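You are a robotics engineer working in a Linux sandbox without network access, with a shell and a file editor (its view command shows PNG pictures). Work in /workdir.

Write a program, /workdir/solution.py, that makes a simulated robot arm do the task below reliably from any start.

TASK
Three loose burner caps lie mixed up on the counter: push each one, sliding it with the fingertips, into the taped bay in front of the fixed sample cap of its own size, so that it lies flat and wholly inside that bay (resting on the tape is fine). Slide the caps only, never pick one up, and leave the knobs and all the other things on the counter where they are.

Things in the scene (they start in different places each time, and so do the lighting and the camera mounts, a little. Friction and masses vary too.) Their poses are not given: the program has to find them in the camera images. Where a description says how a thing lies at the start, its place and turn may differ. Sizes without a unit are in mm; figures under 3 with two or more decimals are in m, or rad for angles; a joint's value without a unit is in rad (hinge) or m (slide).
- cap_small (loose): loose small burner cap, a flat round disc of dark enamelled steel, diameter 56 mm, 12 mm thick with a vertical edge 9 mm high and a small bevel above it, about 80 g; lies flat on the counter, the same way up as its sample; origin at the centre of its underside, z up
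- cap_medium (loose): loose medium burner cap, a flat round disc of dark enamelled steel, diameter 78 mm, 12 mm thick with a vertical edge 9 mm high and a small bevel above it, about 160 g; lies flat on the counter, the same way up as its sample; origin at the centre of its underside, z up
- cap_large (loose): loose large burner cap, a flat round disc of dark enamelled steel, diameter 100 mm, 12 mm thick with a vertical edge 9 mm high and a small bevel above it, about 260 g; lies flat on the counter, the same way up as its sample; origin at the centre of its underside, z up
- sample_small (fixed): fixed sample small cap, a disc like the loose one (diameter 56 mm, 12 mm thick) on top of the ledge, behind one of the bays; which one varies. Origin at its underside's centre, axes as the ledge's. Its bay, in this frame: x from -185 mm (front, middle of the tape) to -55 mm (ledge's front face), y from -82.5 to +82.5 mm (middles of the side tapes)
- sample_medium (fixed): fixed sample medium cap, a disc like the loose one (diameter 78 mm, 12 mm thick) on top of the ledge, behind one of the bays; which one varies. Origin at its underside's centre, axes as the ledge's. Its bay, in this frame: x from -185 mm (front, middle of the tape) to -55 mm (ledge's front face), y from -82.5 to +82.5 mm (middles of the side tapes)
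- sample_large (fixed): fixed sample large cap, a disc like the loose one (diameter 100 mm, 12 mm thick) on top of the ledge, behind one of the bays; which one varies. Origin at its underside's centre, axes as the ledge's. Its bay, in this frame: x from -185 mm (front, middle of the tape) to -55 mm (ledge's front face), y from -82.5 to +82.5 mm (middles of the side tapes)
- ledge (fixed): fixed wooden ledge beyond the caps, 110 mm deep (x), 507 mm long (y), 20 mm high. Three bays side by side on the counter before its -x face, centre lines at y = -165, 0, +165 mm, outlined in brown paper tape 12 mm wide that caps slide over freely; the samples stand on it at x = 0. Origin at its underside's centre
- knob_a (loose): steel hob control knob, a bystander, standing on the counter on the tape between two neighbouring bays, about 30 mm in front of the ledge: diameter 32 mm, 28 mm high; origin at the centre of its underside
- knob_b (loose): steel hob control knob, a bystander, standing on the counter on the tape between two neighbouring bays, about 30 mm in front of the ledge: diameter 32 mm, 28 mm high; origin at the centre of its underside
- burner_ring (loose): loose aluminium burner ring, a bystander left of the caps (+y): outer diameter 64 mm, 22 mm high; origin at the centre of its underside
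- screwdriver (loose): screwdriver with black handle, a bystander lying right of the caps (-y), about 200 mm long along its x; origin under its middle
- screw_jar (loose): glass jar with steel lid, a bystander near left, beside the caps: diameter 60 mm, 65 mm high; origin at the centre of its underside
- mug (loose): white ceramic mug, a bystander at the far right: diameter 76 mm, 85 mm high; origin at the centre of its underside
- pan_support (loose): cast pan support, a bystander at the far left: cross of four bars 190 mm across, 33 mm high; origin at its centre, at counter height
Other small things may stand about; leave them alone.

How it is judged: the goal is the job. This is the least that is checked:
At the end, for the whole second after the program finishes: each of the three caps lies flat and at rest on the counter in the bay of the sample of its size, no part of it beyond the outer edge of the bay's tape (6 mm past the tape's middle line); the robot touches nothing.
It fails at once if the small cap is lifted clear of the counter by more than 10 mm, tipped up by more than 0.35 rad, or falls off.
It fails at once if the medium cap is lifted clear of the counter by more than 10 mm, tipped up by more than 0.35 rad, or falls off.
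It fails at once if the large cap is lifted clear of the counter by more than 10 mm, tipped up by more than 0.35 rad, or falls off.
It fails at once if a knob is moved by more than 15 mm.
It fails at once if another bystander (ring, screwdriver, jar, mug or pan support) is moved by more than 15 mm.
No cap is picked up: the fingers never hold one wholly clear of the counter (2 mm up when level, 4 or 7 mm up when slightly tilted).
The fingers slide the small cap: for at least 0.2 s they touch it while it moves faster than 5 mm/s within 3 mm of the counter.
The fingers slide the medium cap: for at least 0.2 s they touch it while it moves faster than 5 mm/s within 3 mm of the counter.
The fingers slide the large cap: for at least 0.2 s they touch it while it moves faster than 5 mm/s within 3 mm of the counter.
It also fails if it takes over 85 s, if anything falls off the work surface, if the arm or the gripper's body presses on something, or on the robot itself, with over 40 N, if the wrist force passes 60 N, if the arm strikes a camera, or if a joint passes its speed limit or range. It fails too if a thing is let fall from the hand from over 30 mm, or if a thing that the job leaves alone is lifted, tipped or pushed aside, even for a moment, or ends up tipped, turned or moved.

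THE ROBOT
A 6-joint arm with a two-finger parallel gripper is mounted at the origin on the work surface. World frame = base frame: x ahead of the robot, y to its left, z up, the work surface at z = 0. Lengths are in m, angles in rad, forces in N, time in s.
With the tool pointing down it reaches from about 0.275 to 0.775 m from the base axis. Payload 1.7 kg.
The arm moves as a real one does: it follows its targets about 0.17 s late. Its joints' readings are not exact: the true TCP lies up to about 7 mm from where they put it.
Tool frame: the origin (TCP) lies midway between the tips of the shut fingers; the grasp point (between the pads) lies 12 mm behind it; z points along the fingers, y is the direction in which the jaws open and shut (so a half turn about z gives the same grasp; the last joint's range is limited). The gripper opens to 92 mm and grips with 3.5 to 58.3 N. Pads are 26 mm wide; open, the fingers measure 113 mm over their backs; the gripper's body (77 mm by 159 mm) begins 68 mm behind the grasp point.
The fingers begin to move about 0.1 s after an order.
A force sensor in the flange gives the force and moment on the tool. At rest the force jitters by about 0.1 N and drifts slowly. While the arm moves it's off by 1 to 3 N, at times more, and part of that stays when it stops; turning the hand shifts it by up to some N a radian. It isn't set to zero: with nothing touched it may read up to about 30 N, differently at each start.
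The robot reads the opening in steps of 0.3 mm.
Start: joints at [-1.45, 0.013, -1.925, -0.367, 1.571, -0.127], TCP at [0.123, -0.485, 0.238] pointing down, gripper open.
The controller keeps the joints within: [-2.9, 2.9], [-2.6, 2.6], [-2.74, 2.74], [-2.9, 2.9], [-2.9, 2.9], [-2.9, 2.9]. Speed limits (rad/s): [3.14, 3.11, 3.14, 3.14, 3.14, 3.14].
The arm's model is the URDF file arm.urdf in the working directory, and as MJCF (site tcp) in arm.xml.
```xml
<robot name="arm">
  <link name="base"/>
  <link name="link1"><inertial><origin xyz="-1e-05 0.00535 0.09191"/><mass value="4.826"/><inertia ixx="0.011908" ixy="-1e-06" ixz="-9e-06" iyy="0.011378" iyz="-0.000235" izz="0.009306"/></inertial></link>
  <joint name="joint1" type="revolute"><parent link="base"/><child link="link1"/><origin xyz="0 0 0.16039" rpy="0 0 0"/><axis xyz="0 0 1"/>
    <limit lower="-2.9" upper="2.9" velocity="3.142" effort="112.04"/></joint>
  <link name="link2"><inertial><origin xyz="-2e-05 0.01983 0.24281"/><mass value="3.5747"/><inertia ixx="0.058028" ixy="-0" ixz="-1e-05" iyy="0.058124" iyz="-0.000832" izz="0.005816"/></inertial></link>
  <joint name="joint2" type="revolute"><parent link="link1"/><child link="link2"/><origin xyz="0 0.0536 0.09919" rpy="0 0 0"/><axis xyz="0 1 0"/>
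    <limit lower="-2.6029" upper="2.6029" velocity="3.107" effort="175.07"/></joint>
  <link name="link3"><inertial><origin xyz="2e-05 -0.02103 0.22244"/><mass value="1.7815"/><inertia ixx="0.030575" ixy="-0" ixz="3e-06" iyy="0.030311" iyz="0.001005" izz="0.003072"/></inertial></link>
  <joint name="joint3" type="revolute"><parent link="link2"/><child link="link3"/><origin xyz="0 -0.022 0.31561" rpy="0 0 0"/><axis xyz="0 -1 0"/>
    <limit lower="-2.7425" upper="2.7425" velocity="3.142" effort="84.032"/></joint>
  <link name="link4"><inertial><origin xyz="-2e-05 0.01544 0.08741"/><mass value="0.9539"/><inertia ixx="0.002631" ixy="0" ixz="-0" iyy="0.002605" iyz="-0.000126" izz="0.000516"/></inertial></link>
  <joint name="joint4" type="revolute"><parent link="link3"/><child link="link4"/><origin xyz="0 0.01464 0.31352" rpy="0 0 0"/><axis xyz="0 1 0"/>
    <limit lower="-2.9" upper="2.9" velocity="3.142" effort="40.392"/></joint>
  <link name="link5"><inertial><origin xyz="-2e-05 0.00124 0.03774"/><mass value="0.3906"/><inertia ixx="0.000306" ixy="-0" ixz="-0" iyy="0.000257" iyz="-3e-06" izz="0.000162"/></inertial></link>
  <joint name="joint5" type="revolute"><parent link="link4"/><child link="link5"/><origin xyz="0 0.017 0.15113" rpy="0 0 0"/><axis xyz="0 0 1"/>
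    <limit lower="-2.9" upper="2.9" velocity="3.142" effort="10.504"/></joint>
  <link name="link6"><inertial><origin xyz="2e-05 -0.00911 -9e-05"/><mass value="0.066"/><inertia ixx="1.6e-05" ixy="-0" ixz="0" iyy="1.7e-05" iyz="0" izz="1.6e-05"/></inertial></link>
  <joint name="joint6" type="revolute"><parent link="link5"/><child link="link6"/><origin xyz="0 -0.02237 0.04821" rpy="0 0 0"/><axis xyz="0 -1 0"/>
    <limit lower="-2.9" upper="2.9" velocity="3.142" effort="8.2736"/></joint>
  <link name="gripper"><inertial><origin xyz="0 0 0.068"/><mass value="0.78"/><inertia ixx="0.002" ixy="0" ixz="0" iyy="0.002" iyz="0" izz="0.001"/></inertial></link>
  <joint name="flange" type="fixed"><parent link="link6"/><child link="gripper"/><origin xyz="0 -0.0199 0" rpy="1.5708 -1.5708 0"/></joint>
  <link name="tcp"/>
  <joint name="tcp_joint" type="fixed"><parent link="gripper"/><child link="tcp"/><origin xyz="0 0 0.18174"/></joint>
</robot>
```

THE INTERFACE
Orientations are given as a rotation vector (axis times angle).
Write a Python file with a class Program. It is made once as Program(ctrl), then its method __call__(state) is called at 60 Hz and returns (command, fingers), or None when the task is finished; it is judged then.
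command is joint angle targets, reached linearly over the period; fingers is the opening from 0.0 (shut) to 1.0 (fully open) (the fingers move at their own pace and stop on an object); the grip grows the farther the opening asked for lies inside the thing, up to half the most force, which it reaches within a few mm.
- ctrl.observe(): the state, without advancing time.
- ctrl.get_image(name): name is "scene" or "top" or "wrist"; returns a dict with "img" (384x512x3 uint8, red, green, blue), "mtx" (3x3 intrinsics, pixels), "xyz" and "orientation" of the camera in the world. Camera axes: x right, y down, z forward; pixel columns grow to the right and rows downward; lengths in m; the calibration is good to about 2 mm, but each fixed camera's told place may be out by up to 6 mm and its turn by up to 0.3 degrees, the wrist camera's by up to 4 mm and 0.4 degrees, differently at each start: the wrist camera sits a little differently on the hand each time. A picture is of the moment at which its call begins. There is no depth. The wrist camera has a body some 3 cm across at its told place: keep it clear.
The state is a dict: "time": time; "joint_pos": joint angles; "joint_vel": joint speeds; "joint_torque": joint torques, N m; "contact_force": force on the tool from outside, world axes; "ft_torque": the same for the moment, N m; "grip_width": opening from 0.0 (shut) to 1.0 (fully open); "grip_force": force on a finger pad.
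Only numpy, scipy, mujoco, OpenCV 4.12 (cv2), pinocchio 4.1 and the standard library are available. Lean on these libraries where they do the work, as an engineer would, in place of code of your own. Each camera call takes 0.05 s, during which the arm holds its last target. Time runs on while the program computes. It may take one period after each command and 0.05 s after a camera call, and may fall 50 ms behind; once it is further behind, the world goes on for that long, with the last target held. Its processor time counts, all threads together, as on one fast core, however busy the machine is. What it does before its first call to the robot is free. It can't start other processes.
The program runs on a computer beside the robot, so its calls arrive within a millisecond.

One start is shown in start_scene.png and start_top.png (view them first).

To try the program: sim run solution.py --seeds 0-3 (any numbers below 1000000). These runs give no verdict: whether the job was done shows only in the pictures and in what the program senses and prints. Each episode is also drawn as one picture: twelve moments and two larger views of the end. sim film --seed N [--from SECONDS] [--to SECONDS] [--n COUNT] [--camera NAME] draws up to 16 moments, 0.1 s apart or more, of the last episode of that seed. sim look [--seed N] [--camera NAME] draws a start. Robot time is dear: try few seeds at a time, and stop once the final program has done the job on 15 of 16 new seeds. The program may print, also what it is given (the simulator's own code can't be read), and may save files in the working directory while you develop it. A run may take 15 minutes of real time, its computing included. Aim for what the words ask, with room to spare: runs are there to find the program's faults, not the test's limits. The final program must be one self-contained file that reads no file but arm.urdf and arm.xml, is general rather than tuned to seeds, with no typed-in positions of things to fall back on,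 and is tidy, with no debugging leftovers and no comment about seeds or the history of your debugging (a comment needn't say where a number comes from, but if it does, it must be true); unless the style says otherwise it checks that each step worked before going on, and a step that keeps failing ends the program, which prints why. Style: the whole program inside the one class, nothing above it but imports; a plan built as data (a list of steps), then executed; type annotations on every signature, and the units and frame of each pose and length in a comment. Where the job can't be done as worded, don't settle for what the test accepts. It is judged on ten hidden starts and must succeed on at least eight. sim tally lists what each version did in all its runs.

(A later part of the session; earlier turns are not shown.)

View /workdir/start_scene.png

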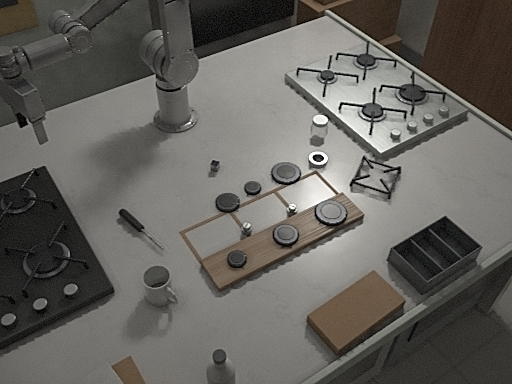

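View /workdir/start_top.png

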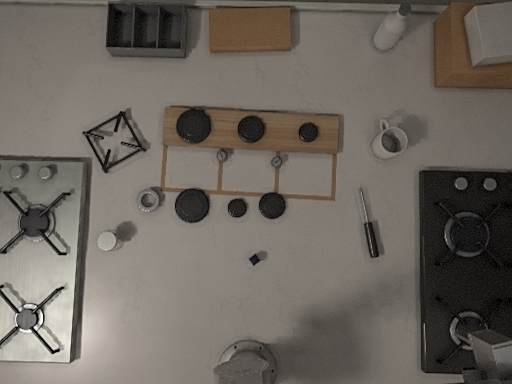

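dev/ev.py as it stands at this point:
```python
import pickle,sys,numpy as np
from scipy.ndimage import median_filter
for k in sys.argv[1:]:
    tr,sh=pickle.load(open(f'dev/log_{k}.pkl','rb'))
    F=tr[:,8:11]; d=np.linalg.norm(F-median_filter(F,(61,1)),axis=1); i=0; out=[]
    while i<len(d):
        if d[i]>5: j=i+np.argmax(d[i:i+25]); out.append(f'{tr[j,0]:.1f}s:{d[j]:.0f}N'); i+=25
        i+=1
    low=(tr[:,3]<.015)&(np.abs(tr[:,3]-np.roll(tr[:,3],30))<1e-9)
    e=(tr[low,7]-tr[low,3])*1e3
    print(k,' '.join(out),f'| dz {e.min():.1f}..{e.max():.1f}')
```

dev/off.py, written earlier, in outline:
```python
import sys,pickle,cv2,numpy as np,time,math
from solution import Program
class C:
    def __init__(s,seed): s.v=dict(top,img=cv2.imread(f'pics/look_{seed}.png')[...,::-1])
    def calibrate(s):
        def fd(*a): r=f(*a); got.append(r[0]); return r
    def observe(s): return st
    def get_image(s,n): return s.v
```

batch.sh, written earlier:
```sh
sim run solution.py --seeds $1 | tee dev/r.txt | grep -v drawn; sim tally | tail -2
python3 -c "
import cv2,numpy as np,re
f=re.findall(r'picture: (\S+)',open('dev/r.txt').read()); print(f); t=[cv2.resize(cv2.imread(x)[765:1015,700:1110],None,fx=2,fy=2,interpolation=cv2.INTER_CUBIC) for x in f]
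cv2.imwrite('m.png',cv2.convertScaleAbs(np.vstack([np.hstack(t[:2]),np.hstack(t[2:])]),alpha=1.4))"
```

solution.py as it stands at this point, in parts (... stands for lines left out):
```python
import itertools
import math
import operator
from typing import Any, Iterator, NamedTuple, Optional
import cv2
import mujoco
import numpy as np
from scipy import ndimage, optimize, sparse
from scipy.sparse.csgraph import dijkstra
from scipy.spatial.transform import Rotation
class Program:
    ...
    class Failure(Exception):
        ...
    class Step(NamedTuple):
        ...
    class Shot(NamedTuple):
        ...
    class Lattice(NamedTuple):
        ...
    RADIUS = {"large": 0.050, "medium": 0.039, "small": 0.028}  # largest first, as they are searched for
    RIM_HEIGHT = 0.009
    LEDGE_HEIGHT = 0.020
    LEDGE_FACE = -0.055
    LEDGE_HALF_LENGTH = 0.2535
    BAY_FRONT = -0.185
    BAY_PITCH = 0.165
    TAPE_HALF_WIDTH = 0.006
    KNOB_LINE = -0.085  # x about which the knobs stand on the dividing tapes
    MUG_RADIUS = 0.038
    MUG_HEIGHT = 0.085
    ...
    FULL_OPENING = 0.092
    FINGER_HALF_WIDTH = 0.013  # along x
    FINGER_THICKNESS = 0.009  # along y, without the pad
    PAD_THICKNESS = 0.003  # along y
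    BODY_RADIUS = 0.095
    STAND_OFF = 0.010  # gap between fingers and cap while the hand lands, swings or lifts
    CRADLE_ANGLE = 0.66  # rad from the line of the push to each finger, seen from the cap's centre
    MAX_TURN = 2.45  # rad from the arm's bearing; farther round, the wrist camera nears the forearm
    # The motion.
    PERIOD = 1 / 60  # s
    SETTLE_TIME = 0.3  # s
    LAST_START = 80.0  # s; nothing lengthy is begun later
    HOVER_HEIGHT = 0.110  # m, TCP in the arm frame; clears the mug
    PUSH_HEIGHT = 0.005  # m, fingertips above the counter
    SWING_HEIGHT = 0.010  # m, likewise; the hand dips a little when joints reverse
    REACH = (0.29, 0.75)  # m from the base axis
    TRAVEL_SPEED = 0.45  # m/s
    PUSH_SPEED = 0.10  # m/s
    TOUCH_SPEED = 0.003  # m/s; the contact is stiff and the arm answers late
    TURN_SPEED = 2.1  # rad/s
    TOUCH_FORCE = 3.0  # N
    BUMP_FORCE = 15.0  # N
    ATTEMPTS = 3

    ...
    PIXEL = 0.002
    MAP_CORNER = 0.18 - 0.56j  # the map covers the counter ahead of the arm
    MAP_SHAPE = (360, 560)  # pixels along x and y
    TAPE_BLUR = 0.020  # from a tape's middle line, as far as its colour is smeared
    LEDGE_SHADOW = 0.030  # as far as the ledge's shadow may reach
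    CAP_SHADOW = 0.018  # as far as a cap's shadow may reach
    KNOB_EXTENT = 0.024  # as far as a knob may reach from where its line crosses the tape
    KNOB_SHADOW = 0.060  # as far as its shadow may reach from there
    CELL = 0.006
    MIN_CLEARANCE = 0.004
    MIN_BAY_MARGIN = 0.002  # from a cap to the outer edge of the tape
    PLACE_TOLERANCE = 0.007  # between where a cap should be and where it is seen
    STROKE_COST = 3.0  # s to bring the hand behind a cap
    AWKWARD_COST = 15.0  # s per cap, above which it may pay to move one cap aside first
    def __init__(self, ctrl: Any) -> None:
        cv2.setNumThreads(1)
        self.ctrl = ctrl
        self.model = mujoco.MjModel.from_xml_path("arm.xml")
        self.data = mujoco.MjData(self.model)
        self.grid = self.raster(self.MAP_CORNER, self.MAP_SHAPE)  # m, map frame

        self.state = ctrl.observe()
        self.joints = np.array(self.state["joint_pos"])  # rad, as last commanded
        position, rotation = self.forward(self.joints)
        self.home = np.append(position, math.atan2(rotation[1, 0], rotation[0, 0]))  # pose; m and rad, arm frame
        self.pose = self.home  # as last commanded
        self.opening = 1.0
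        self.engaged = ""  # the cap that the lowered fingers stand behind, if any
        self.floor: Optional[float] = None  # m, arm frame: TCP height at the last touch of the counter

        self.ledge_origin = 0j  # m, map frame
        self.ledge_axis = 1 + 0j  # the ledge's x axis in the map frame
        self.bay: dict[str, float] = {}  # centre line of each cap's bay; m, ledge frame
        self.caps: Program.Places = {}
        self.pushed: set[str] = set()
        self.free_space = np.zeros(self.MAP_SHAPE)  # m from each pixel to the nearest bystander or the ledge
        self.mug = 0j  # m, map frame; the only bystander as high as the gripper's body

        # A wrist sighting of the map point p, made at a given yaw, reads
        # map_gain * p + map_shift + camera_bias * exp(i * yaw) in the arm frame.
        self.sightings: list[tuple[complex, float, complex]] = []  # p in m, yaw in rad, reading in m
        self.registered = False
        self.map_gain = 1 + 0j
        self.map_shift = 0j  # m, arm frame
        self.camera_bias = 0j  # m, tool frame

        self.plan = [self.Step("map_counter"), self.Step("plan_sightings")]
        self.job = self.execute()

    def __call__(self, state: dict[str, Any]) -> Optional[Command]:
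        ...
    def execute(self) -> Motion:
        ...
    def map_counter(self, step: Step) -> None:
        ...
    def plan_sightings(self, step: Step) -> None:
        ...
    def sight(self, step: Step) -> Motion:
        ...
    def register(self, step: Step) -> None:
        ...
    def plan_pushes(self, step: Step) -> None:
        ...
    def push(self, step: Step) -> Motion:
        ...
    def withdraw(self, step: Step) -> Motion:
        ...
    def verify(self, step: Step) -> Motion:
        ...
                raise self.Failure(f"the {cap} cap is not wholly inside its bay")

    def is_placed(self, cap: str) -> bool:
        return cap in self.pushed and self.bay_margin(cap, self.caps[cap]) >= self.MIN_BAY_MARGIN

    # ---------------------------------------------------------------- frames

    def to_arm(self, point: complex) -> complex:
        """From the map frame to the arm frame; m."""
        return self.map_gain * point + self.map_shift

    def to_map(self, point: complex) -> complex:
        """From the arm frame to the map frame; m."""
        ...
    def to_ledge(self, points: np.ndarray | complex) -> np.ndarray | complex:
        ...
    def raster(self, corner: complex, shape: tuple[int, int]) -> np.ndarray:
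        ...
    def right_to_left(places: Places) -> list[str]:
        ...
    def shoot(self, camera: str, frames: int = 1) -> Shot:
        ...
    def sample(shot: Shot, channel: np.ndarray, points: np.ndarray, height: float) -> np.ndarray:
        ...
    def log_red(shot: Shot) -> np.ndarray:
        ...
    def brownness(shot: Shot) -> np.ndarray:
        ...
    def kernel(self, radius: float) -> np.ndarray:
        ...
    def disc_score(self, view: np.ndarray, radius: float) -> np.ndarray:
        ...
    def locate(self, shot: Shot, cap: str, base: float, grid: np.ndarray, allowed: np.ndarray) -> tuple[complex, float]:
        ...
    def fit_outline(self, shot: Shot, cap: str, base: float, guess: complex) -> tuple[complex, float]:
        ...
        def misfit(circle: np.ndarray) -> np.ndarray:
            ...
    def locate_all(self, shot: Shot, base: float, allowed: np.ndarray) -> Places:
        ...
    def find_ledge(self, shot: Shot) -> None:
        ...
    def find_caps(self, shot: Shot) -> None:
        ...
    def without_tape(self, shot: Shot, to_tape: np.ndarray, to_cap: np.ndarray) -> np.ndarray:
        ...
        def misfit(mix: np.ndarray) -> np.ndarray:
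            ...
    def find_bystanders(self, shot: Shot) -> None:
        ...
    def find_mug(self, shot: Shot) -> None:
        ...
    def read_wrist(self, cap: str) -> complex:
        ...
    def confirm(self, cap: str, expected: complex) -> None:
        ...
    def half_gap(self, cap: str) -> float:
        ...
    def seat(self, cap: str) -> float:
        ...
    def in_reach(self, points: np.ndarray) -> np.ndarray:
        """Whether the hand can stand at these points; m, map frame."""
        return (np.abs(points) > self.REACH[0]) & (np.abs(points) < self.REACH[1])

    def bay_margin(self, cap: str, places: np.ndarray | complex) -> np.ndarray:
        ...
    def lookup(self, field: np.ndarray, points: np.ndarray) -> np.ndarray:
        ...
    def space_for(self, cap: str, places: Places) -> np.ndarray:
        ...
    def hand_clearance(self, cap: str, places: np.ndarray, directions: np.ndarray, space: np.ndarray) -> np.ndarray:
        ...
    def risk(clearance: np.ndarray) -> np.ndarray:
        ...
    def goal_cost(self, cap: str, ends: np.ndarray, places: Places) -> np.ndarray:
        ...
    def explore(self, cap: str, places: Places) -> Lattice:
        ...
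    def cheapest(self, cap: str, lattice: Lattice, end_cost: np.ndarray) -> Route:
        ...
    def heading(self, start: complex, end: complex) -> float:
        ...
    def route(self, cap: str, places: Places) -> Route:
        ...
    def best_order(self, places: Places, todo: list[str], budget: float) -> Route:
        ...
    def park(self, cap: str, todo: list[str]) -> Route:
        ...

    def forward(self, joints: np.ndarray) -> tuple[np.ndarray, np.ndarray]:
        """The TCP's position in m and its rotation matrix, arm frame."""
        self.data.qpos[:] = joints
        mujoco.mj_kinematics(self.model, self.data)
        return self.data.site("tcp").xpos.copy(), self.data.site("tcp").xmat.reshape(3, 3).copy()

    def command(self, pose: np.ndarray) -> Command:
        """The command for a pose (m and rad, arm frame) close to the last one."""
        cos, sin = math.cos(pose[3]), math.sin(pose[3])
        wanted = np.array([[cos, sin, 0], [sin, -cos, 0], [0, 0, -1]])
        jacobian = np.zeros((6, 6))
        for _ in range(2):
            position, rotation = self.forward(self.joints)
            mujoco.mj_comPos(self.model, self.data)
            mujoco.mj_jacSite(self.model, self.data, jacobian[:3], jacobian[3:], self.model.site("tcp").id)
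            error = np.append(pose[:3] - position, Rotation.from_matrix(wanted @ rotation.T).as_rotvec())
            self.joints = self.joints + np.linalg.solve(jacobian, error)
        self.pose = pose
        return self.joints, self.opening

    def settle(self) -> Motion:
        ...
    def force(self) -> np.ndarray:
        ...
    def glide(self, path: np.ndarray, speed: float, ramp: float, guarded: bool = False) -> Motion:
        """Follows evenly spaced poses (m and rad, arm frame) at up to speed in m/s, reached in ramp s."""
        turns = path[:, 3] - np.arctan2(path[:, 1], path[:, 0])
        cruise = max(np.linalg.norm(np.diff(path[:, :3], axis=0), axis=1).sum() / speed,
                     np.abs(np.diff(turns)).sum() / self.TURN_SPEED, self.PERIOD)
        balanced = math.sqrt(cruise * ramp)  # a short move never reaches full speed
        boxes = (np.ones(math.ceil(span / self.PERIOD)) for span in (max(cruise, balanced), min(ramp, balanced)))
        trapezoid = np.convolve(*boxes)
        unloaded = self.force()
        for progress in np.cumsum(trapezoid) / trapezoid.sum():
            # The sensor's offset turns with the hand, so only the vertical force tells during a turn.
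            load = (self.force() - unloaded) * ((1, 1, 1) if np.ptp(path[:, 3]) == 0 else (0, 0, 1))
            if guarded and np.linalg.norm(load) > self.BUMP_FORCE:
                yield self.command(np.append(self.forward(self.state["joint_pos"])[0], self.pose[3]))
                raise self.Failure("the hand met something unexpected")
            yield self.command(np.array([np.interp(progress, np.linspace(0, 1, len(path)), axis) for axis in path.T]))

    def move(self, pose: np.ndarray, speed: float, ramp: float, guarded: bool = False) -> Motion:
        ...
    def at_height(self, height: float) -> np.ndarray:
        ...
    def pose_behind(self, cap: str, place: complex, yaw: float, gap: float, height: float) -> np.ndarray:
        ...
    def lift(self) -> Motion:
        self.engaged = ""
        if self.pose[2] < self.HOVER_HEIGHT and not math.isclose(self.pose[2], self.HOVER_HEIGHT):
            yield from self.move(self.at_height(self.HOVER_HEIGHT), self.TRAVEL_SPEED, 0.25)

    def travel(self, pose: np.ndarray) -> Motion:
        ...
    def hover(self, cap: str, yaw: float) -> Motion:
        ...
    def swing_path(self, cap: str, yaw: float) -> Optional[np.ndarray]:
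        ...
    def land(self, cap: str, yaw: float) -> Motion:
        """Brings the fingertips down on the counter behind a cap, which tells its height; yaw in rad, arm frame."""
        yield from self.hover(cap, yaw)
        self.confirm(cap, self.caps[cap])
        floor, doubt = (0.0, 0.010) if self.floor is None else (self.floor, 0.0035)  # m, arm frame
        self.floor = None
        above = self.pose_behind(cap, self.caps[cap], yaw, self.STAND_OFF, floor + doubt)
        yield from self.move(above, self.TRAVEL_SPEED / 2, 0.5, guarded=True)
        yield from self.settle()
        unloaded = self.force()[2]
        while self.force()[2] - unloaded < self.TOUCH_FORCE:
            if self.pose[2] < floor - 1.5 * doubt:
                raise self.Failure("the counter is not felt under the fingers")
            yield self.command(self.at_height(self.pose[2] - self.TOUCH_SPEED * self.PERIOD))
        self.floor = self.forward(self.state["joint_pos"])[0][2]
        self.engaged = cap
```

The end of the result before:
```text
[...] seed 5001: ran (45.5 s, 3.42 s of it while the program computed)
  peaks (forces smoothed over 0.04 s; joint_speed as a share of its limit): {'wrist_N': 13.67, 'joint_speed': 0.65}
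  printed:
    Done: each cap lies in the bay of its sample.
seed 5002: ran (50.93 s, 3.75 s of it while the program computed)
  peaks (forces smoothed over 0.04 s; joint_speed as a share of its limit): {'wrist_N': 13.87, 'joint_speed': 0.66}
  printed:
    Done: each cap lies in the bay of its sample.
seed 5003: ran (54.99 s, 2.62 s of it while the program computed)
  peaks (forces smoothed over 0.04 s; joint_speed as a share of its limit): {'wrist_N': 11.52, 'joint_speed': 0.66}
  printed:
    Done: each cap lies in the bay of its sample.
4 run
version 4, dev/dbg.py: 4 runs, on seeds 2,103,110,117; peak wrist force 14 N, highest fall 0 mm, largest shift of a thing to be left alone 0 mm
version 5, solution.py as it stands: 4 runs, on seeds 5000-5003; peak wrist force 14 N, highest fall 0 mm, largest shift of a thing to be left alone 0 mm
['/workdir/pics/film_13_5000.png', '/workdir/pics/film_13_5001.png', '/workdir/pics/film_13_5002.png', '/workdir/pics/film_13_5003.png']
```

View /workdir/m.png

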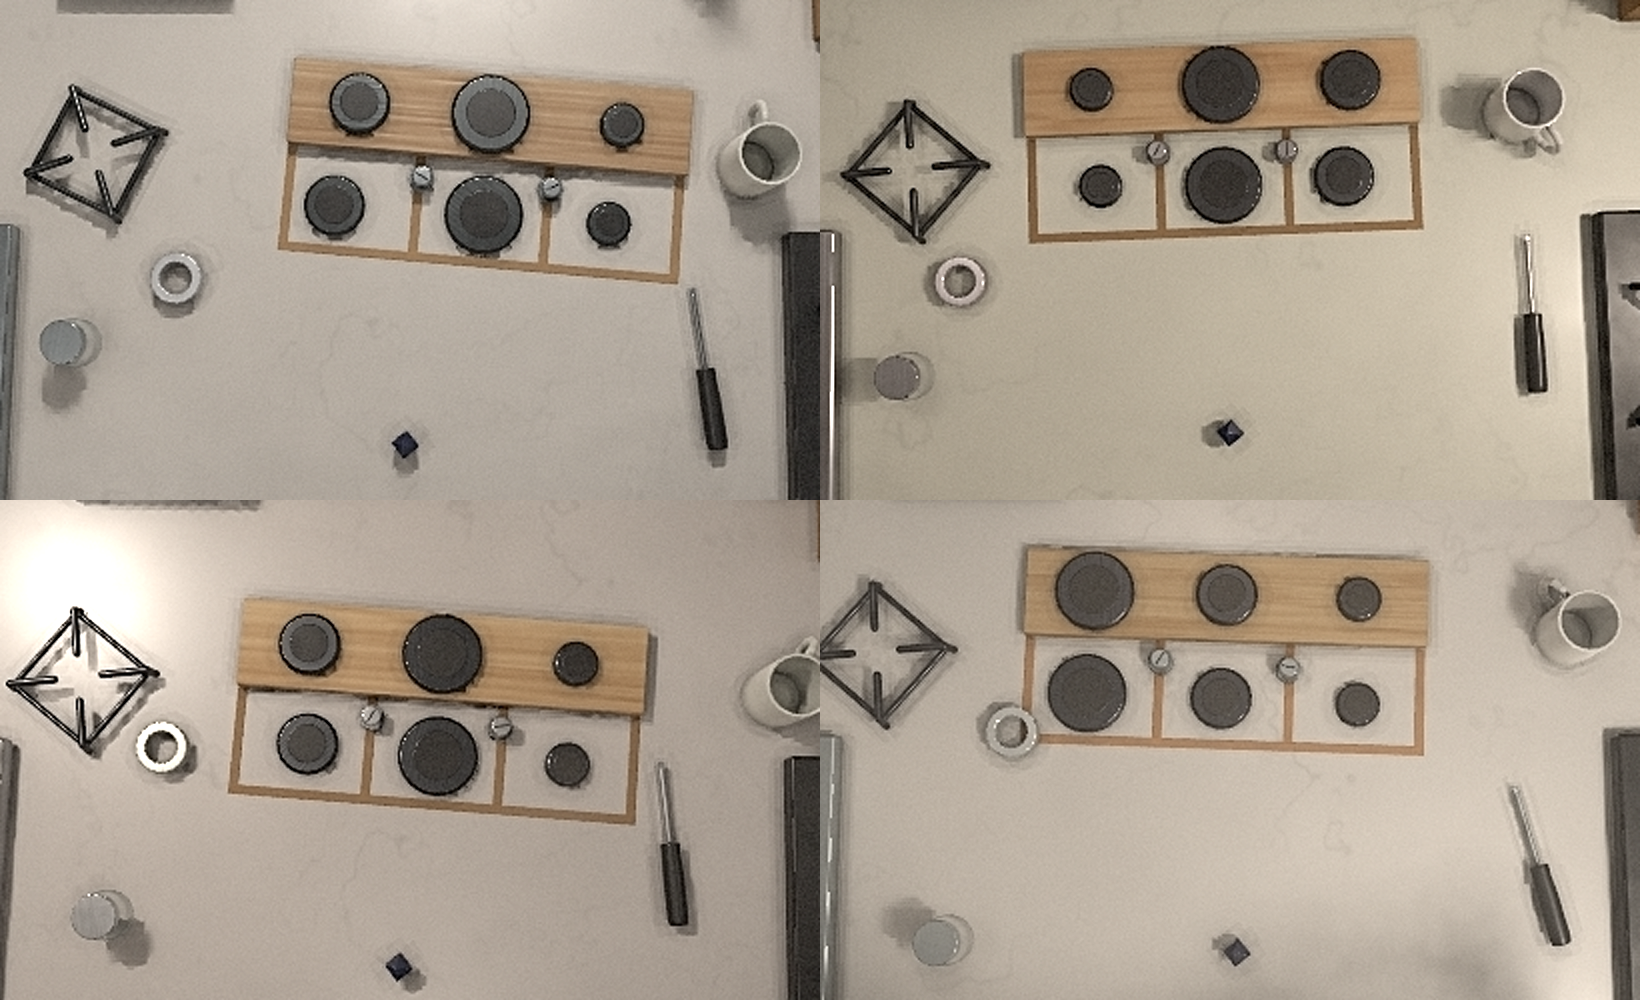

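```bash
cd /workdir; sh dev/batch.sh 5004-5007
```

View /workdir/m.png

```text
seed 5004: ran (52.56 s, 6.16 s of it while the program computed)
  peaks (forces smoothed over 0.04 s; joint_speed as a share of its limit): {'wrist_N': 13.13, 'joint_speed': 0.65}
  printed:
    Done: each cap lies in the bay of its sample.
seed 5005: ran (47.96 s, 4.12 s of it while the program computed)
  peaks (forces smoothed over 0.04 s; joint_speed as a share of its limit): {'wrist_N': 12.91, 'joint_speed': 0.65}
  printed:
    Done: each cap lies in the bay of its sample.
seed 5006: ran (58.83 s, 6.33 s of it while the program computed)
  peaks (forces smoothed over 0.04 s; joint_speed as a share of its limit): {'wrist_N': 13.8, 'joint_speed': 0.66}
  printed:
    Done: each cap lies in the bay of its sample.
seed 5007: ran (55.33 s, 11.71 s of it while the program computed)
  peaks (forces smoothed over 0.04 s; joint_speed as a share of its limit): {'wrist_N': 12.72, 'joint_speed': 0.65}
  printed:
    Done: each cap lies in the bay of its sample.
4 run
version 4, dev/dbg.py: 4 runs, on seeds 2,103,110,117; peak wrist force 14 N, highest fall 0 mm, largest shift of a thing to be left alone 0 mm
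version 5, solution.py as it stands: 8 runs, on seeds 5000-5007; peak wrist force 14 N, highest fall 0 mm, largest shift of a thing to be left alone 0 mm
['/workdir/pics/film_17_5004.png', '/workdir/pics/film_17_5005.png', '/workdir/pics/film_17_5006.png', '/workdir/pics/film_17_5007.png']
```

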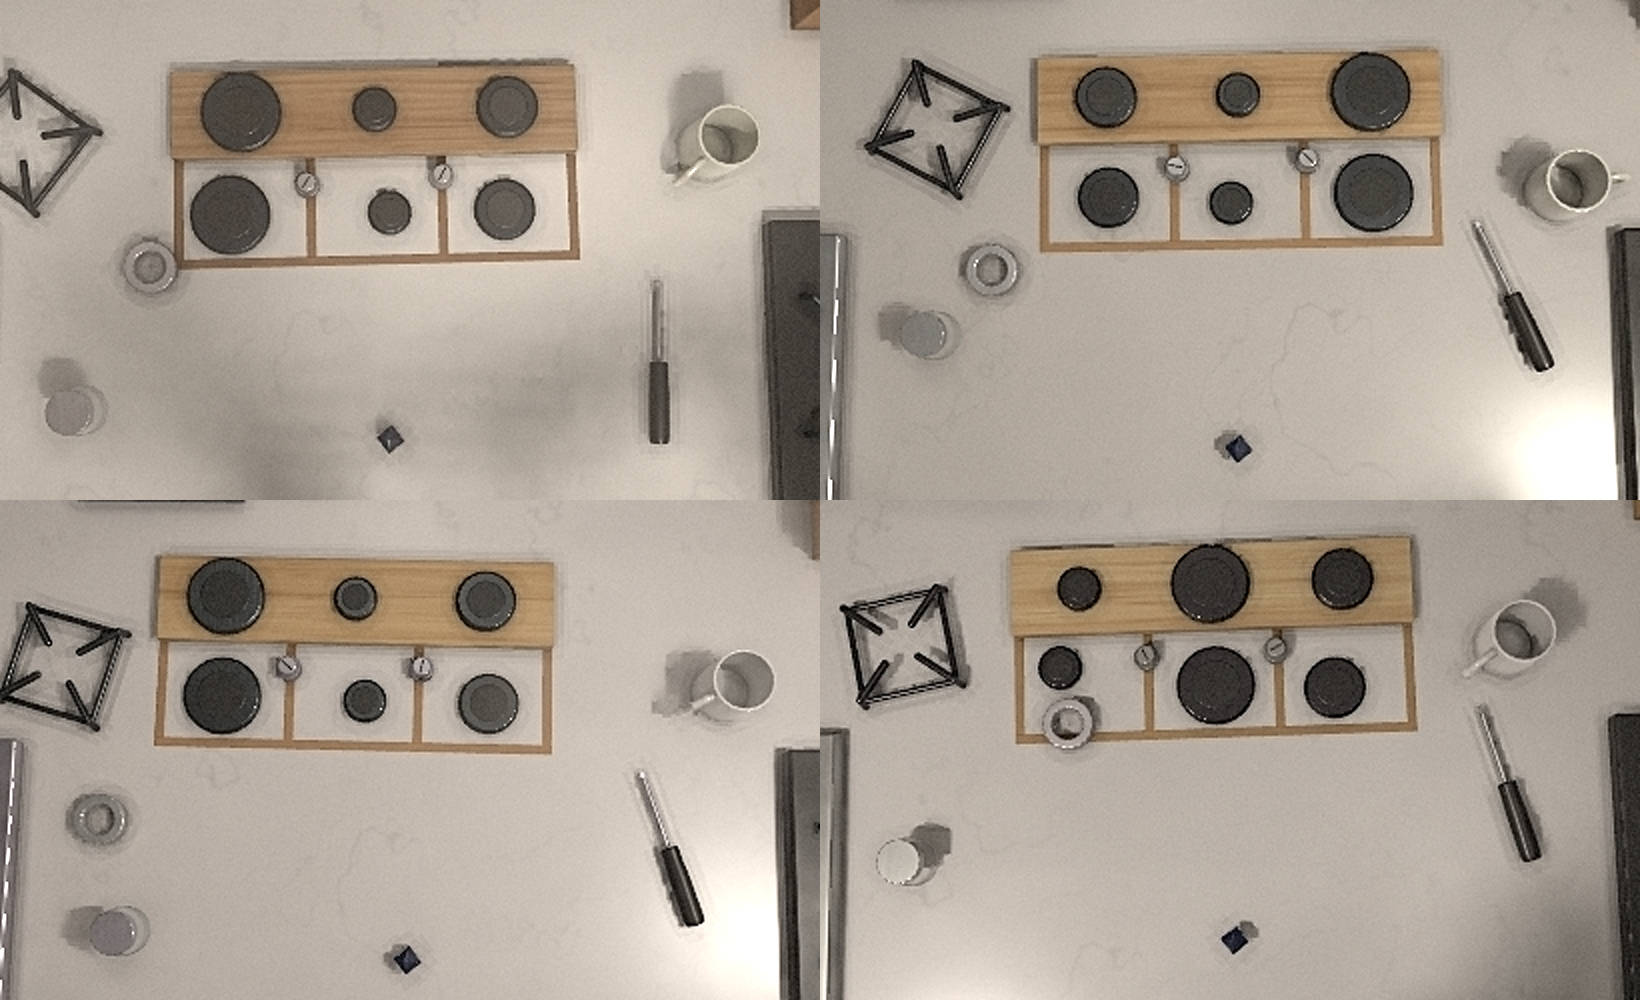

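```bash
cd /workdir; sh dev/batch.sh 5008-5011
```

View /workdir/m.png

```text
seed 5008: ran (73.53 s, 5.99 s of it while the program computed)
  peaks (forces smoothed over 0.04 s; joint_speed as a share of its limit): {'wrist_N': 47.51, 'joint_speed': 0.96}
  printed:
    Trying again after push: the hand met something unexpected
    Trying again after push: the medium cap lies 17 mm from where it should
    Stopped at push: the counter is not felt under the fingers
seed 5009: ran (45.84 s, 3.44 s of it while the program computed)
  peaks (forces smoothed over 0.04 s; joint_speed as a share of its limit): {'wrist_N': 11.79, 'joint_speed': 0.66}
  printed:
    Done: each cap lies in the bay of its sample.
seed 5010: ran (59.24 s, 7.22 s of it while the program computed)
  peaks (forces smoothed over 0.04 s; joint_speed as a share of its limit): {'wrist_N': 11.96, 'joint_speed': 0.65}
  printed:
    Done: each cap lies in the bay of its sample.
seed 5011: ran (54.13 s, 5.43 s of it while the program computed)
  peaks (forces smoothed over 0.04 s; joint_speed as a share of its limit): {'wrist_N': 12.63, 'joint_speed': 0.66}
  printed:
    Done: each cap lies in the bay of its sample.
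4 run
version 4, dev/dbg.py: 4 runs, on seeds 2,103,110,117; peak wrist force 14 N, highest fall 0 mm, largest shift of a thing to be left alone 0 mm
version 5, solution.py as it stands: 12 runs, on seeds 5000-5011; peak wrist force 48 N, highest fall 0 mm, largest shift of a thing to be left alone 0 mm
['/workdir/pics/film_21_5008.png', '/workdir/pics/film_21_5009.png', '/workdir/pics/film_21_5010.png', '/workdir/pics/film_21_5011.png']
```

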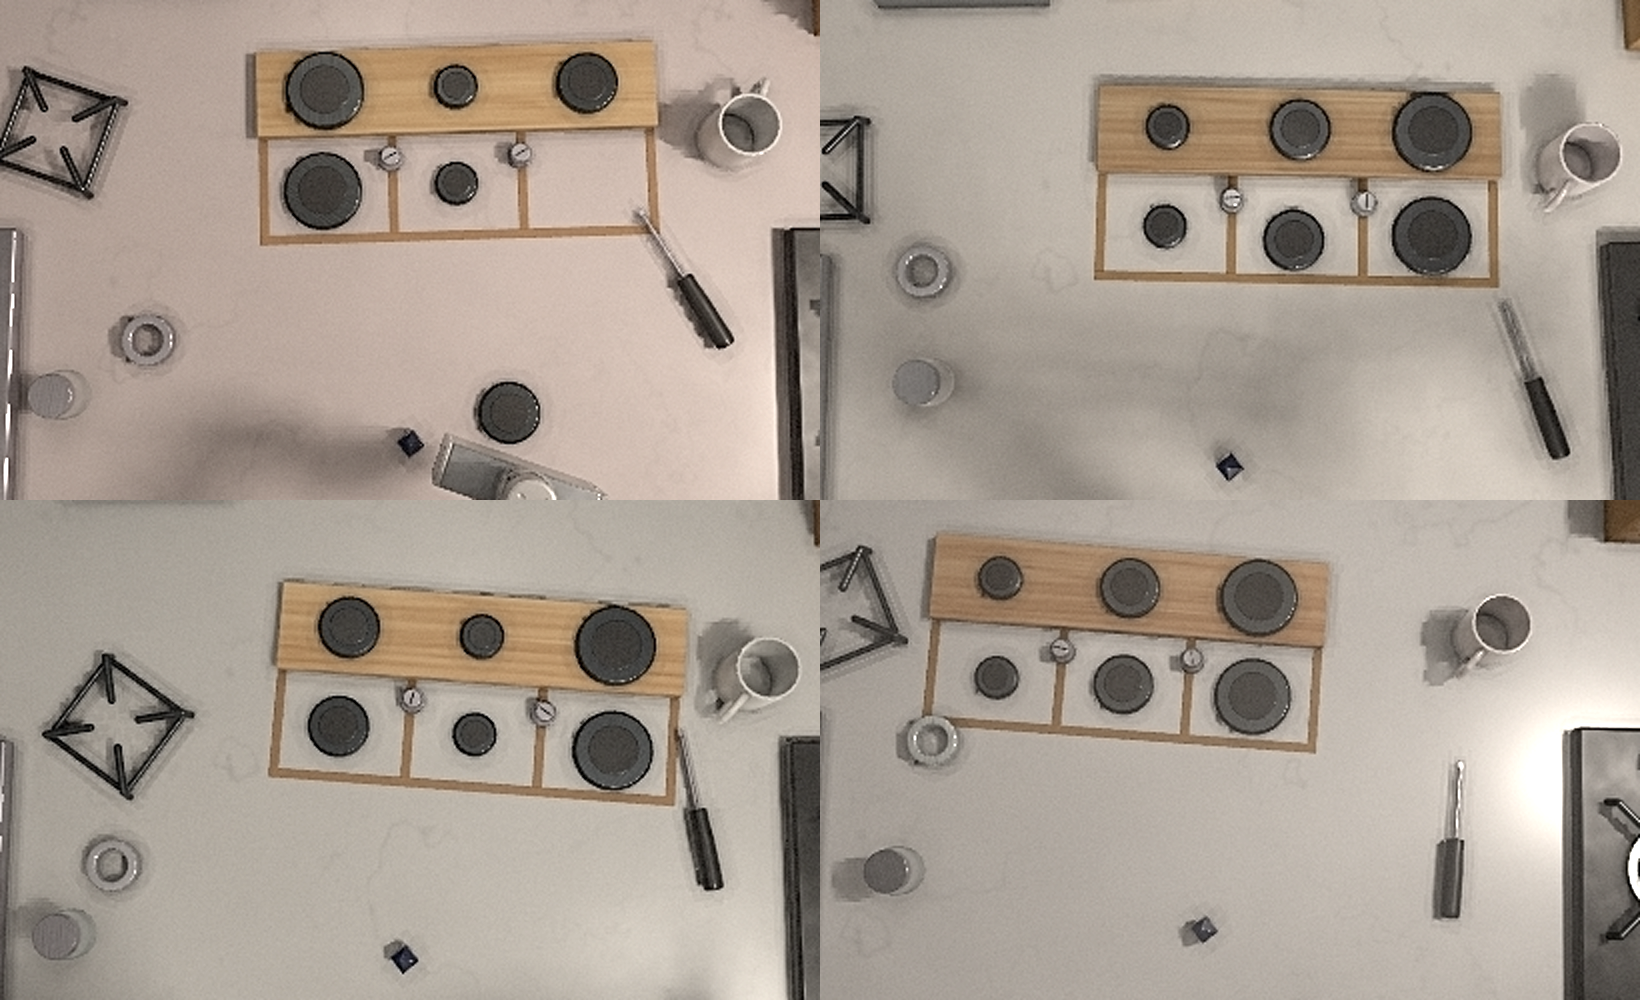

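View /workdir/pics/film_21_5008.png

```bash
cd /workdir; cat solution.py dev/tail.py > dev/dbg.py; sim run dev/dbg.py --seeds 5008 | tee dev/r.txt; python3 dev/ev.py $(awk '/ log /{print $2}' dev/r.txt); python3 - <<'E'
import sys; sys.path.insert(0,'dev')
from off import *
p=Program(C(1))
p.joints=np.array(p.joints)
for z in (.11,0.0):
  for r in (.45,.40,.36,.33,.31,.30,.29,.28):
    for u in np.linspace(0,1,50): p.command(p.pose+(np.array([r*np.cos(-.4),r*np.sin(-.4),z,0])-p.pose)*max(u,.05))
    print(z,r,p.joints.round(2))
E
```

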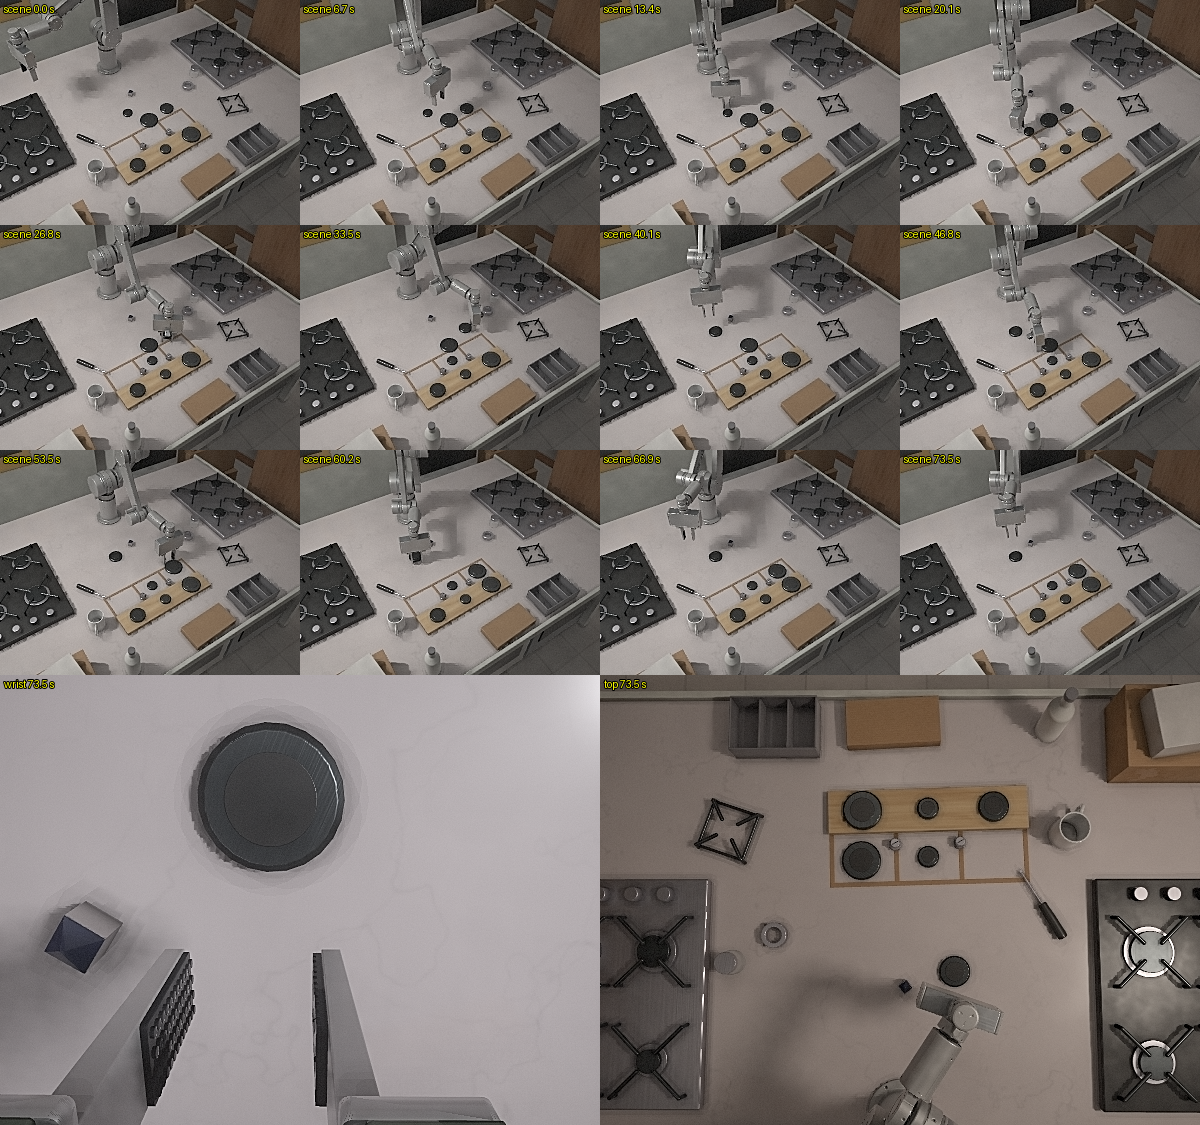

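```text
seed 5008: ran (73.0 s, 5.47 s of it while the program computed)
  peaks (forces smoothed over 0.04 s; joint_speed as a share of its limit): {'wrist_N': 47.61, 'joint_speed': 0.96}
  printed:
    t=7.6 gain 0.9913+0.0008j shift@.5 1.6+5.9j bias 2.1+2.3j res [0.3 0.3 0.2 0.5]
    plan ssmmmll 2.0s
      t=10.1 small z=110 yaw -0.46 err(tool) -0.2+0.1j
      floor -2.4 r=0.38
      t=18.8 small z=8 yaw -0.46 err(tool) -0.7+0.8j
      t=22.9 small z=8 yaw 0.79 err(tool) -0.3+0.6j
      t=24.7 medium z=110 yaw 2.55 err(tool) -0.6+0.6j
      floor -3.2 r=0.56
      t=29.8 medium z=7 yaw 2.55 err(tool) 0.1+0.7j
      t=37.4 medium z=7 yaw -2.03 err(tool) 0.1+1.0j
    Trying again after push: the hand met something unexpected
    plan llm 1.1s
      t=44.4 large z=110 yaw 1.25 err(tool) -0.1-0.2j
      floor -2.8 r=0.51
      t=50.1 large z=7 yaw 1.25 err(tool) 0.0-0.3j
      t=53.5 large z=7 yaw 0.00 err(tool) 0.4+1.3j
      t=55.4 medium z=110 yaw -0.32 err(tool) -0.5+1.0j
      floor 10.4 r=0.31
      t=61.9 medium z=20 yaw -0.32 err(tool) -304.1+1.2j
    Trying again after push: no outline of the medium cap is seen
    plan m 0.4s
      t=66.4 medium z=110 yaw -0.32 err(tool) -0.5+1.0j
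    Stopped at push: the counter is not felt under the fingers
    log 5aafd7
seed 5008 drawn, picture: /workdir/pics/film_22_5008.png
1 run
5aafd7 15.7s:16N 27.7s:10N 39.5s:56N 47.0s:11N 56.6s:6N 57.1s:10N | dz -2.0..10.7
0.11 0.45 [-0.54  0.13 -2.3  -0.86  1.57 -0.54]
0.11 0.4 [-0.56 -0.01 -2.46 -0.88  1.57 -0.56]
0.11 0.36 [-0.58 -0.16 -2.59 -0.86  1.57 -0.58]
0.11 0.33 [-0.59 -0.29 -2.68 -0.81  1.57 -0.59]
0.11 0.31 [-0.61 -0.4  -2.73 -0.76  1.57 -0.61]
0.11 0.3 [-0.61 -0.46 -2.76 -0.73  1.57 -0.61]
0.11 0.29 [-0.62 -0.53 -2.78 -0.68  1.57 -0.62]
0.11 0.28 [-0.63 -0.61 -2.81 -0.63  1.57 -0.63]
0.0 0.45 [-0.54  0.56 -2.33 -1.32  1.57 -0.54]
0.0 0.4 [-0.56  0.51 -2.5  -1.44  1.57 -0.56]
0.0 0.36 [-0.58  0.49 -2.63 -1.55  1.57 -0.58]
0.0 0.33 [-0.59  0.5  -2.73 -1.66  1.57 -0.59]
0.0 0.31 [-0.61  0.52 -2.79 -1.74  1.57 -0.61]
0.0 0.3 [-0.61  0.54 -2.82 -1.79  1.57 -0.61]
0.0 0.29 [-0.62  0.57 -2.85 -1.85  1.57 -0.62]
0.0 0.28 [-0.63  0.61 -2.88 -1.92  1.57 -0.63]
```

```bash
cd /workdir; python3 - <<'E'
s=open('solution.py').read()
def rep(a,b):
    global s
    assert s.count(a)==1,a
    s=s.replace(a,b)
rep("REACH = (0.29, 0.75)  # m from the base axis","REACH = (0.345, 0.75)  # m from the base axis, arm frame; nearer in, a lowered hand takes joint 3 to its limit")
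rep("        return (np.abs(points) > self.REACH[0]) & (np.abs(points) < self.REACH[1])",
"        distance = np.abs(self.to_arm(points))\n        return (distance > self.REACH[0]) & (distance < self.REACH[1])")
rep("def to_arm(self, point: complex) -> complex:","def to_arm(self, points: np.ndarray | complex) -> np.ndarray | complex:")
rep("return self.map_gain * point + self.map_shift","return self.map_gain * points + self.map_shift")
rep('''                yield self.command(np.append(self.forward(self.state["joint_pos"])[0], self.pose[3]))
''','''                yield from self.move(self.measured_pose(self.pose[3]), self.TRAVEL_SPEED / 2, 0.05)
''')
rep('''        position, rotation = self.forward(self.joints)
        self.home = np.append(position, math.atan2(rotation[1, 0], rotation[0, 0]))  # pose; m and rad, arm frame
''','''        self.home = self.measured_pose(0.0)  # m and rad, arm frame
''')
rep('''    def command(self, pose''','''    def measured_pose(self, near_yaw: float) -> np.ndarray:
        """The pose by the joint readings, its yaw within half a turn of near_yaw; m and rad, arm frame."""
        position, rotation = self.forward(self.state["joint_pos"])
        return np.append(position, near_yaw + math.remainder(math.atan2(*rotation[1::-1, 0]) - near_yaw, math.tau))

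    def command(self, pose''')
rep('''        self.floor = self.forward(self.state["joint_pos"])[0][2]
        self.engaged = cap
''','''        height = self.measured_pose(yaw)[2]
        if height > floor + doubt:
            raise self.Failure("the fingers met something above the counter")
        self.floor, self.engaged = height, cap
''')
open('solution.py','w').write(s)
E
awk 'length>120' solution.py
cat > dev/dry.py <<'E'
import sys; sys.path.insert(0,'dev')
from off import *
class D(Program):
    def read_wrist(s,cap): return s.to_arm(s.truth.get(cap,s.caps[cap]))
    def confirm(s,cap,e): s.truth[cap]=e; s.caps[cap]=e
    def find_caps(s,shot):
        if not s.truth: super().find_caps(shot)
    def plan_pushes(s,st): super().plan_pushes(st); s.txt=''.join(x.cap[:1] for x in s.plan)
    def map_counter(s,st):
        if s.truth or s.registered: raise Program.Failure('stop')
        super().map_counter(st)
import io,contextlib
for seed in eval(sys.argv[1]):
    p=D(C(seed).calibrate()); p.truth={}; p.txt=''; q=np.array(st['joint_pos']); Q=[q]; t=0; buf=io.StringIO()
    with contextlib.redirect_stdout(buf):
        while True:
            z=p.forward(q)[0][2]
            o=p(dict(time=t,joint_pos=q,contact_force=np.array([0,0,10.*(z<-.003)])))
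            if o is None: break
            q=o[0]; Q.append(q); t+=1/60
    Q=np.array(Q); room=(np.array([2.9,2.6,2.74,2.9,2.9,2.9])-np.abs(Q).max(0))
    print(seed,p.txt or '-',f't {t:.1f} room {room.min():.3f} j{room.argmin()+1} q6 {np.abs(Q[:,5]).max():.2f} speed {np.abs(np.diff(Q,axis=0)).max()*60/3.11:.2f}',buf.getvalue().splitlines()[0][:75],flush=True)
E
sim look --seed 5008 --camera top >/dev/null; export OMP_NUM_THREADS=1
for a in 1 37 73 109; do python3 dev/dry.py "list(range($a,$a+36))+[5008]*($a==1)" > dev/d$a.txt 2>&1 & done; wait; cat dev/d{1,37,73,109}.txt > dev/d.txt; wc -l dev/d.txt; grep -v Done dev/d.txt; echo longest; sort -k4 -n -r dev/d.txt | head -5; echo limits; sort -k6 -n dev/d.txt | head -4; echo speed; sort -k11 -n -r dev/d.txt | head -3; sort -k9 -n -r dev/d.txt | head -2
```

```text
153 dev/d.txt
2 - t 7.8 room 0.313 j3 q6 1.37 speed 0.69 Trying again after plan_pushes: a bystander leaves the large cap no room in
[ WARN:0@237.251] global loadsave.cpp:275 findDecoder imread_('pics/look_5008.png'): can't open/read file: check file path/integrity
Traceback (most recent call last):
  File "/workdir/dev/dry.py", line 14, in <module>
    p=D(C(seed).calibrate()); p.truth={}; p.txt=''; q=np.array(st['joint_pos']); Q=[q]; t=0; buf=io.StringIO()
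        ~^^^^^^
  File "/workdir/dev/off.py", line 6, in __init__
    def __init__(s,seed): s.v=dict(top,img=cv2.imread(f'pics/look_{seed}.png')[...,::-1])
                                           ~~~~~~~~~~~~~~~~~~~~~~~~~~~~~~~~~~~^^^^^^^^^^
TypeError: 'NoneType' object is not subscriptable
86 - t 8.4 room 0.173 j3 q6 1.31 speed 0.67 Trying again after plan_pushes: a bystander leaves the large cap no room in
105 sssmmm t 41.0 room 0.147 j3 q6 2.10 speed 0.68 Trying again after verify: the large cap is not wholly inside its bay
122 smm t 30.8 room 0.249 j3 q6 1.34 speed 0.67 Trying again after verify: the large cap is not wholly inside its bay
longest
114 lsmmmlll t 64.8 room 0.242 j3 q6 2.29 speed 0.69 Done: each cap lies in the bay of its sample.
110 mmslllmm t 60.9 room 0.061 j3 q6 2.41 speed 0.80 Done: each cap lies in the bay of its sample.
50 mmsslll t 60.0 room 0.124 j3 q6 2.22 speed 0.78 Done: each cap lies in the bay of its sample.
48 mllssmm t 59.3 room 0.054 j3 q6 2.25 speed 0.80 Done: each cap lies in the bay of its sample.
111 lmmssll t 59.3 room 0.139 j3 q6 2.45 speed 0.72 Done: each cap lies in the bay of its sample.
limits
                                           ~~~~~~~~~~~~~~~~~~~~~~~~~~~~~~~~~~~^^^^^^^^^^
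        ~^^^^^^
    def __init__(s,seed): s.v=dict(top,img=cv2.imread(f'pics/look_{seed}.png')[...,::-1])
    p=D(C(seed).calibrate()); p.truth={}; p.txt=''; q=np.array(st['joint_pos']); Q=[q]; t=0; buf=io.StringIO()
speed
35 lmmsll t 57.8 room 0.056 j3 q6 2.49 speed 0.86 Done: each cap lies in the bay of its sample.
48 mllssmm t 59.3 room 0.054 j3 q6 2.25 speed 0.80 Done: each cap lies in the bay of its sample.
110 mmslllmm t 60.9 room 0.061 j3 q6 2.41 speed 0.80 Done: each cap lies in the bay of its sample.
112 sllmmss t 56.1 room 0.163 j3 q6 2.54 speed 0.68 Done: each cap lies in the bay of its sample.
11 smmmll t 52.1 room 0.098 j3 q6 2.53 speed 0.68 Done: each cap lies in the bay of its sample.
```

```bash
cd /workdir; sed -i 's|yield from self.move(self.at_height(self.HOVER_HEIGHT), self.TRAVEL_SPEED, 0.25)|yield from self.move(self.at_height(self.HOVER_HEIGHT), self.VERTICAL_SPEED, 0.2)|; s|self.TRAVEL_SPEED / 2, 0|self.VERTICAL_SPEED, 0|; s|^    PUSH_SPEED = 0.10  # m/s|    VERTICAL_SPEED = 0.23  # m/s\n&|' solution.py
sed -i 's|self.measured_pose(self.pose\[3\]), self.VERTICAL_SPEED, 0.05|self.measured_pose(self.pose[3]), 2 * self.PUSH_SPEED, 0.05|' solution.py; grep -n "VERTICAL_SPEED\|2 \* self.PUSH" solution.py
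grep Done dev/d.txt | sort -k6 -n | head -3; OMP_NUM_THREADS=1 python3 dev/dry.py '[35,48,110,114]'
cat solution.py dev/tail.py > dev/dbg.py; sim run dev/dbg.py --seeds 5008,35 | tee dev/r.txt; python3 dev/ev.py $(awk '/ log /{print $2}' dev/r.txt); sim tally | tail -2;  python3 -c "
import cv2,numpy as np,re
f=re.findall(r'picture: (\S+)',open('dev/r.txt').read()); cv2.imwrite('m.png',np.hstack([cv2.imread(x)[675:,600:] for x in f]))"
```

View /workdir/m.png

```text
86:    VERTICAL_SPEED = 0.23  # m/s
660:                yield from self.move(self.measured_pose(self.pose[3]), 2 * self.PUSH_SPEED, 0.05)
680:            yield from self.move(self.at_height(self.HOVER_HEIGHT), self.VERTICAL_SPEED, 0.2)
715:        yield from self.move(above, self.VERTICAL_SPEED, 0.5, guarded=True)
48 mllssmm t 59.3 room 0.054 j3 q6 2.25 speed 0.80 Done: each cap lies in the bay of its sample.
35 lmmsll t 57.8 room 0.056 j3 q6 2.49 speed 0.86 Done: each cap lies in the bay of its sample.
132 ssllmm t 47.8 room 0.058 j3 q6 2.49 speed 0.69 Done: each cap lies in the bay of its sample.
35 lmmsll t 58.5 room 0.056 j3 q6 2.49 speed 0.70 Done: each cap lies in the bay of its sample.
48 mllssmm t 60.1 room 0.054 j3 q6 2.25 speed 0.68 Done: each cap lies in the bay of its sample.
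110 mmlllsmm t 61.7 room 0.061 j3 q6 2.41 speed 0.67 Done: each cap lies in the bay of its sample.
114 lsmmmlll t 65.5 room 0.242 j3 q6 2.29 speed 0.69 Done: each cap lies in the bay of its sample.
seed 5008: ran (59.73 s, 4.1 s of it while the program computed)
  peaks (forces smoothed over 0.04 s; joint_speed as a share of its limit): {'wrist_N': 13.59, 'joint_speed': 0.67}
  printed:
    t=7.6 gain 0.9913+0.0008j shift@.5 1.6+5.9j bias 2.1+2.3j res [0.3 0.3 0.2 0.5]
    plan ssmmmll 2.3s
      t=10.1 small z=110 yaw -0.46 err(tool) -0.2+0.1j
      floor -2.4 r=0.38
      t=18.7 small z=8 yaw -0.46 err(tool) -0.7+0.7j
      t=22.8 small z=8 yaw 0.79 err(tool) -0.3+0.6j
      t=24.8 medium z=110 yaw 2.55 err(tool) -0.6+0.6j
      floor -3.2 r=0.56
      t=30.8 medium z=7 yaw 2.55 err(tool) 0.0+0.6j
      t=38.1 medium z=7 yaw -1.57 err(tool) -0.2+0.8j
      t=43.5 medium z=7 yaw -0.46 err(tool) -0.3+0.9j
      t=45.5 large z=110 yaw 1.25 err(tool) -0.1-0.2j
      floor -2.8 r=0.51
      t=51.1 large z=7 yaw 1.25 err(tool) -0.0-0.4j
      t=54.7 large z=7 yaw 0.00 err(tool) 0.4+1.3j
    margins {'large': (16.4, (-125+7j)), 'medium': (27.1, (-125+6j)), 'small': (43.1, (-120+2j))}
    Done: each cap lies in the bay of its sample.
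    log 5aafd7
seed 35: ran (65.61 s, 5.83 s of it while the program computed)
  peaks (forces smoothed over 0.04 s; joint_speed as a share of its limit): {'wrist_N': 14.01, 'joint_speed': 0.67}
  printed:
    t=7.0 gain 0.9852-0.0010j shift@.5 -5.8+2.3j bias -2.3+1.0j res [0.2 0.2 0.2 0.6]
    plan lmmsll 5.3s
      t=13.0 large z=110 yaw 2.16 err(tool) -0.3-0.0j
      floor -2.9 r=0.50
      t=22.6 large z=7 yaw 2.16 err(tool) 1.3-0.4j
      t=25.7 medium z=110 yaw -1.57 err(tool) 0.9+0.3j
      floor -3.0 r=0.52
      t=32.7 medium z=7 yaw -1.57 err(tool) 0.1-0.6j
      t=36.4 medium z=7 yaw -0.46 err(tool) -0.2-0.3j
      t=38.4 small z=110 yaw 0.78 err(tool) 0.0+0.0j
      floor -2.4 r=0.41
      t=45.3 small z=8 yaw 0.78 err(tool) -0.3+0.0j
      t=47.6 large z=110 yaw -0.79 err(tool) 1.2-1.3j
      floor -1.8 r=0.34
      t=52.7 large z=8 yaw -0.79 err(tool) -0.0-0.5j
      t=54.7 large z=110 yaw 0.59 err(tool) 0.3+1.5j
      floor -1.9 r=0.35
      t=60.9 large z=8 yaw 0.59 err(tool) 0.3-0.8j
    margins {'large': (16.2, (-125+9j)), 'medium': (29.7, (-122+3j)), 'small': (45.6, (-117-3j))}
    Done: each cap lies in the bay of its sample.
    log 1694d4
seed 35 drawn, picture: /workdir/pics/film_24_35.png
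seed 5008 drawn, picture: /workdir/pics/film_24_5008.png
2 run
5aafd7 15.7s:16N 27.8s:9N 48.0s:11N | dz -1.7..2.9
1694d4 18.8s:10N 28.5s:11N 41.0s:16N 50.1s:16N 57.5s:17N | dz -1.1..2.0
version 7, dev/dbg.py: 2 runs, on seeds 35,5008; peak wrist force 14 N, highest fall 0 mm, largest shift of a thing to be left alone 0 mm
The program as it stands hasn't run.
```

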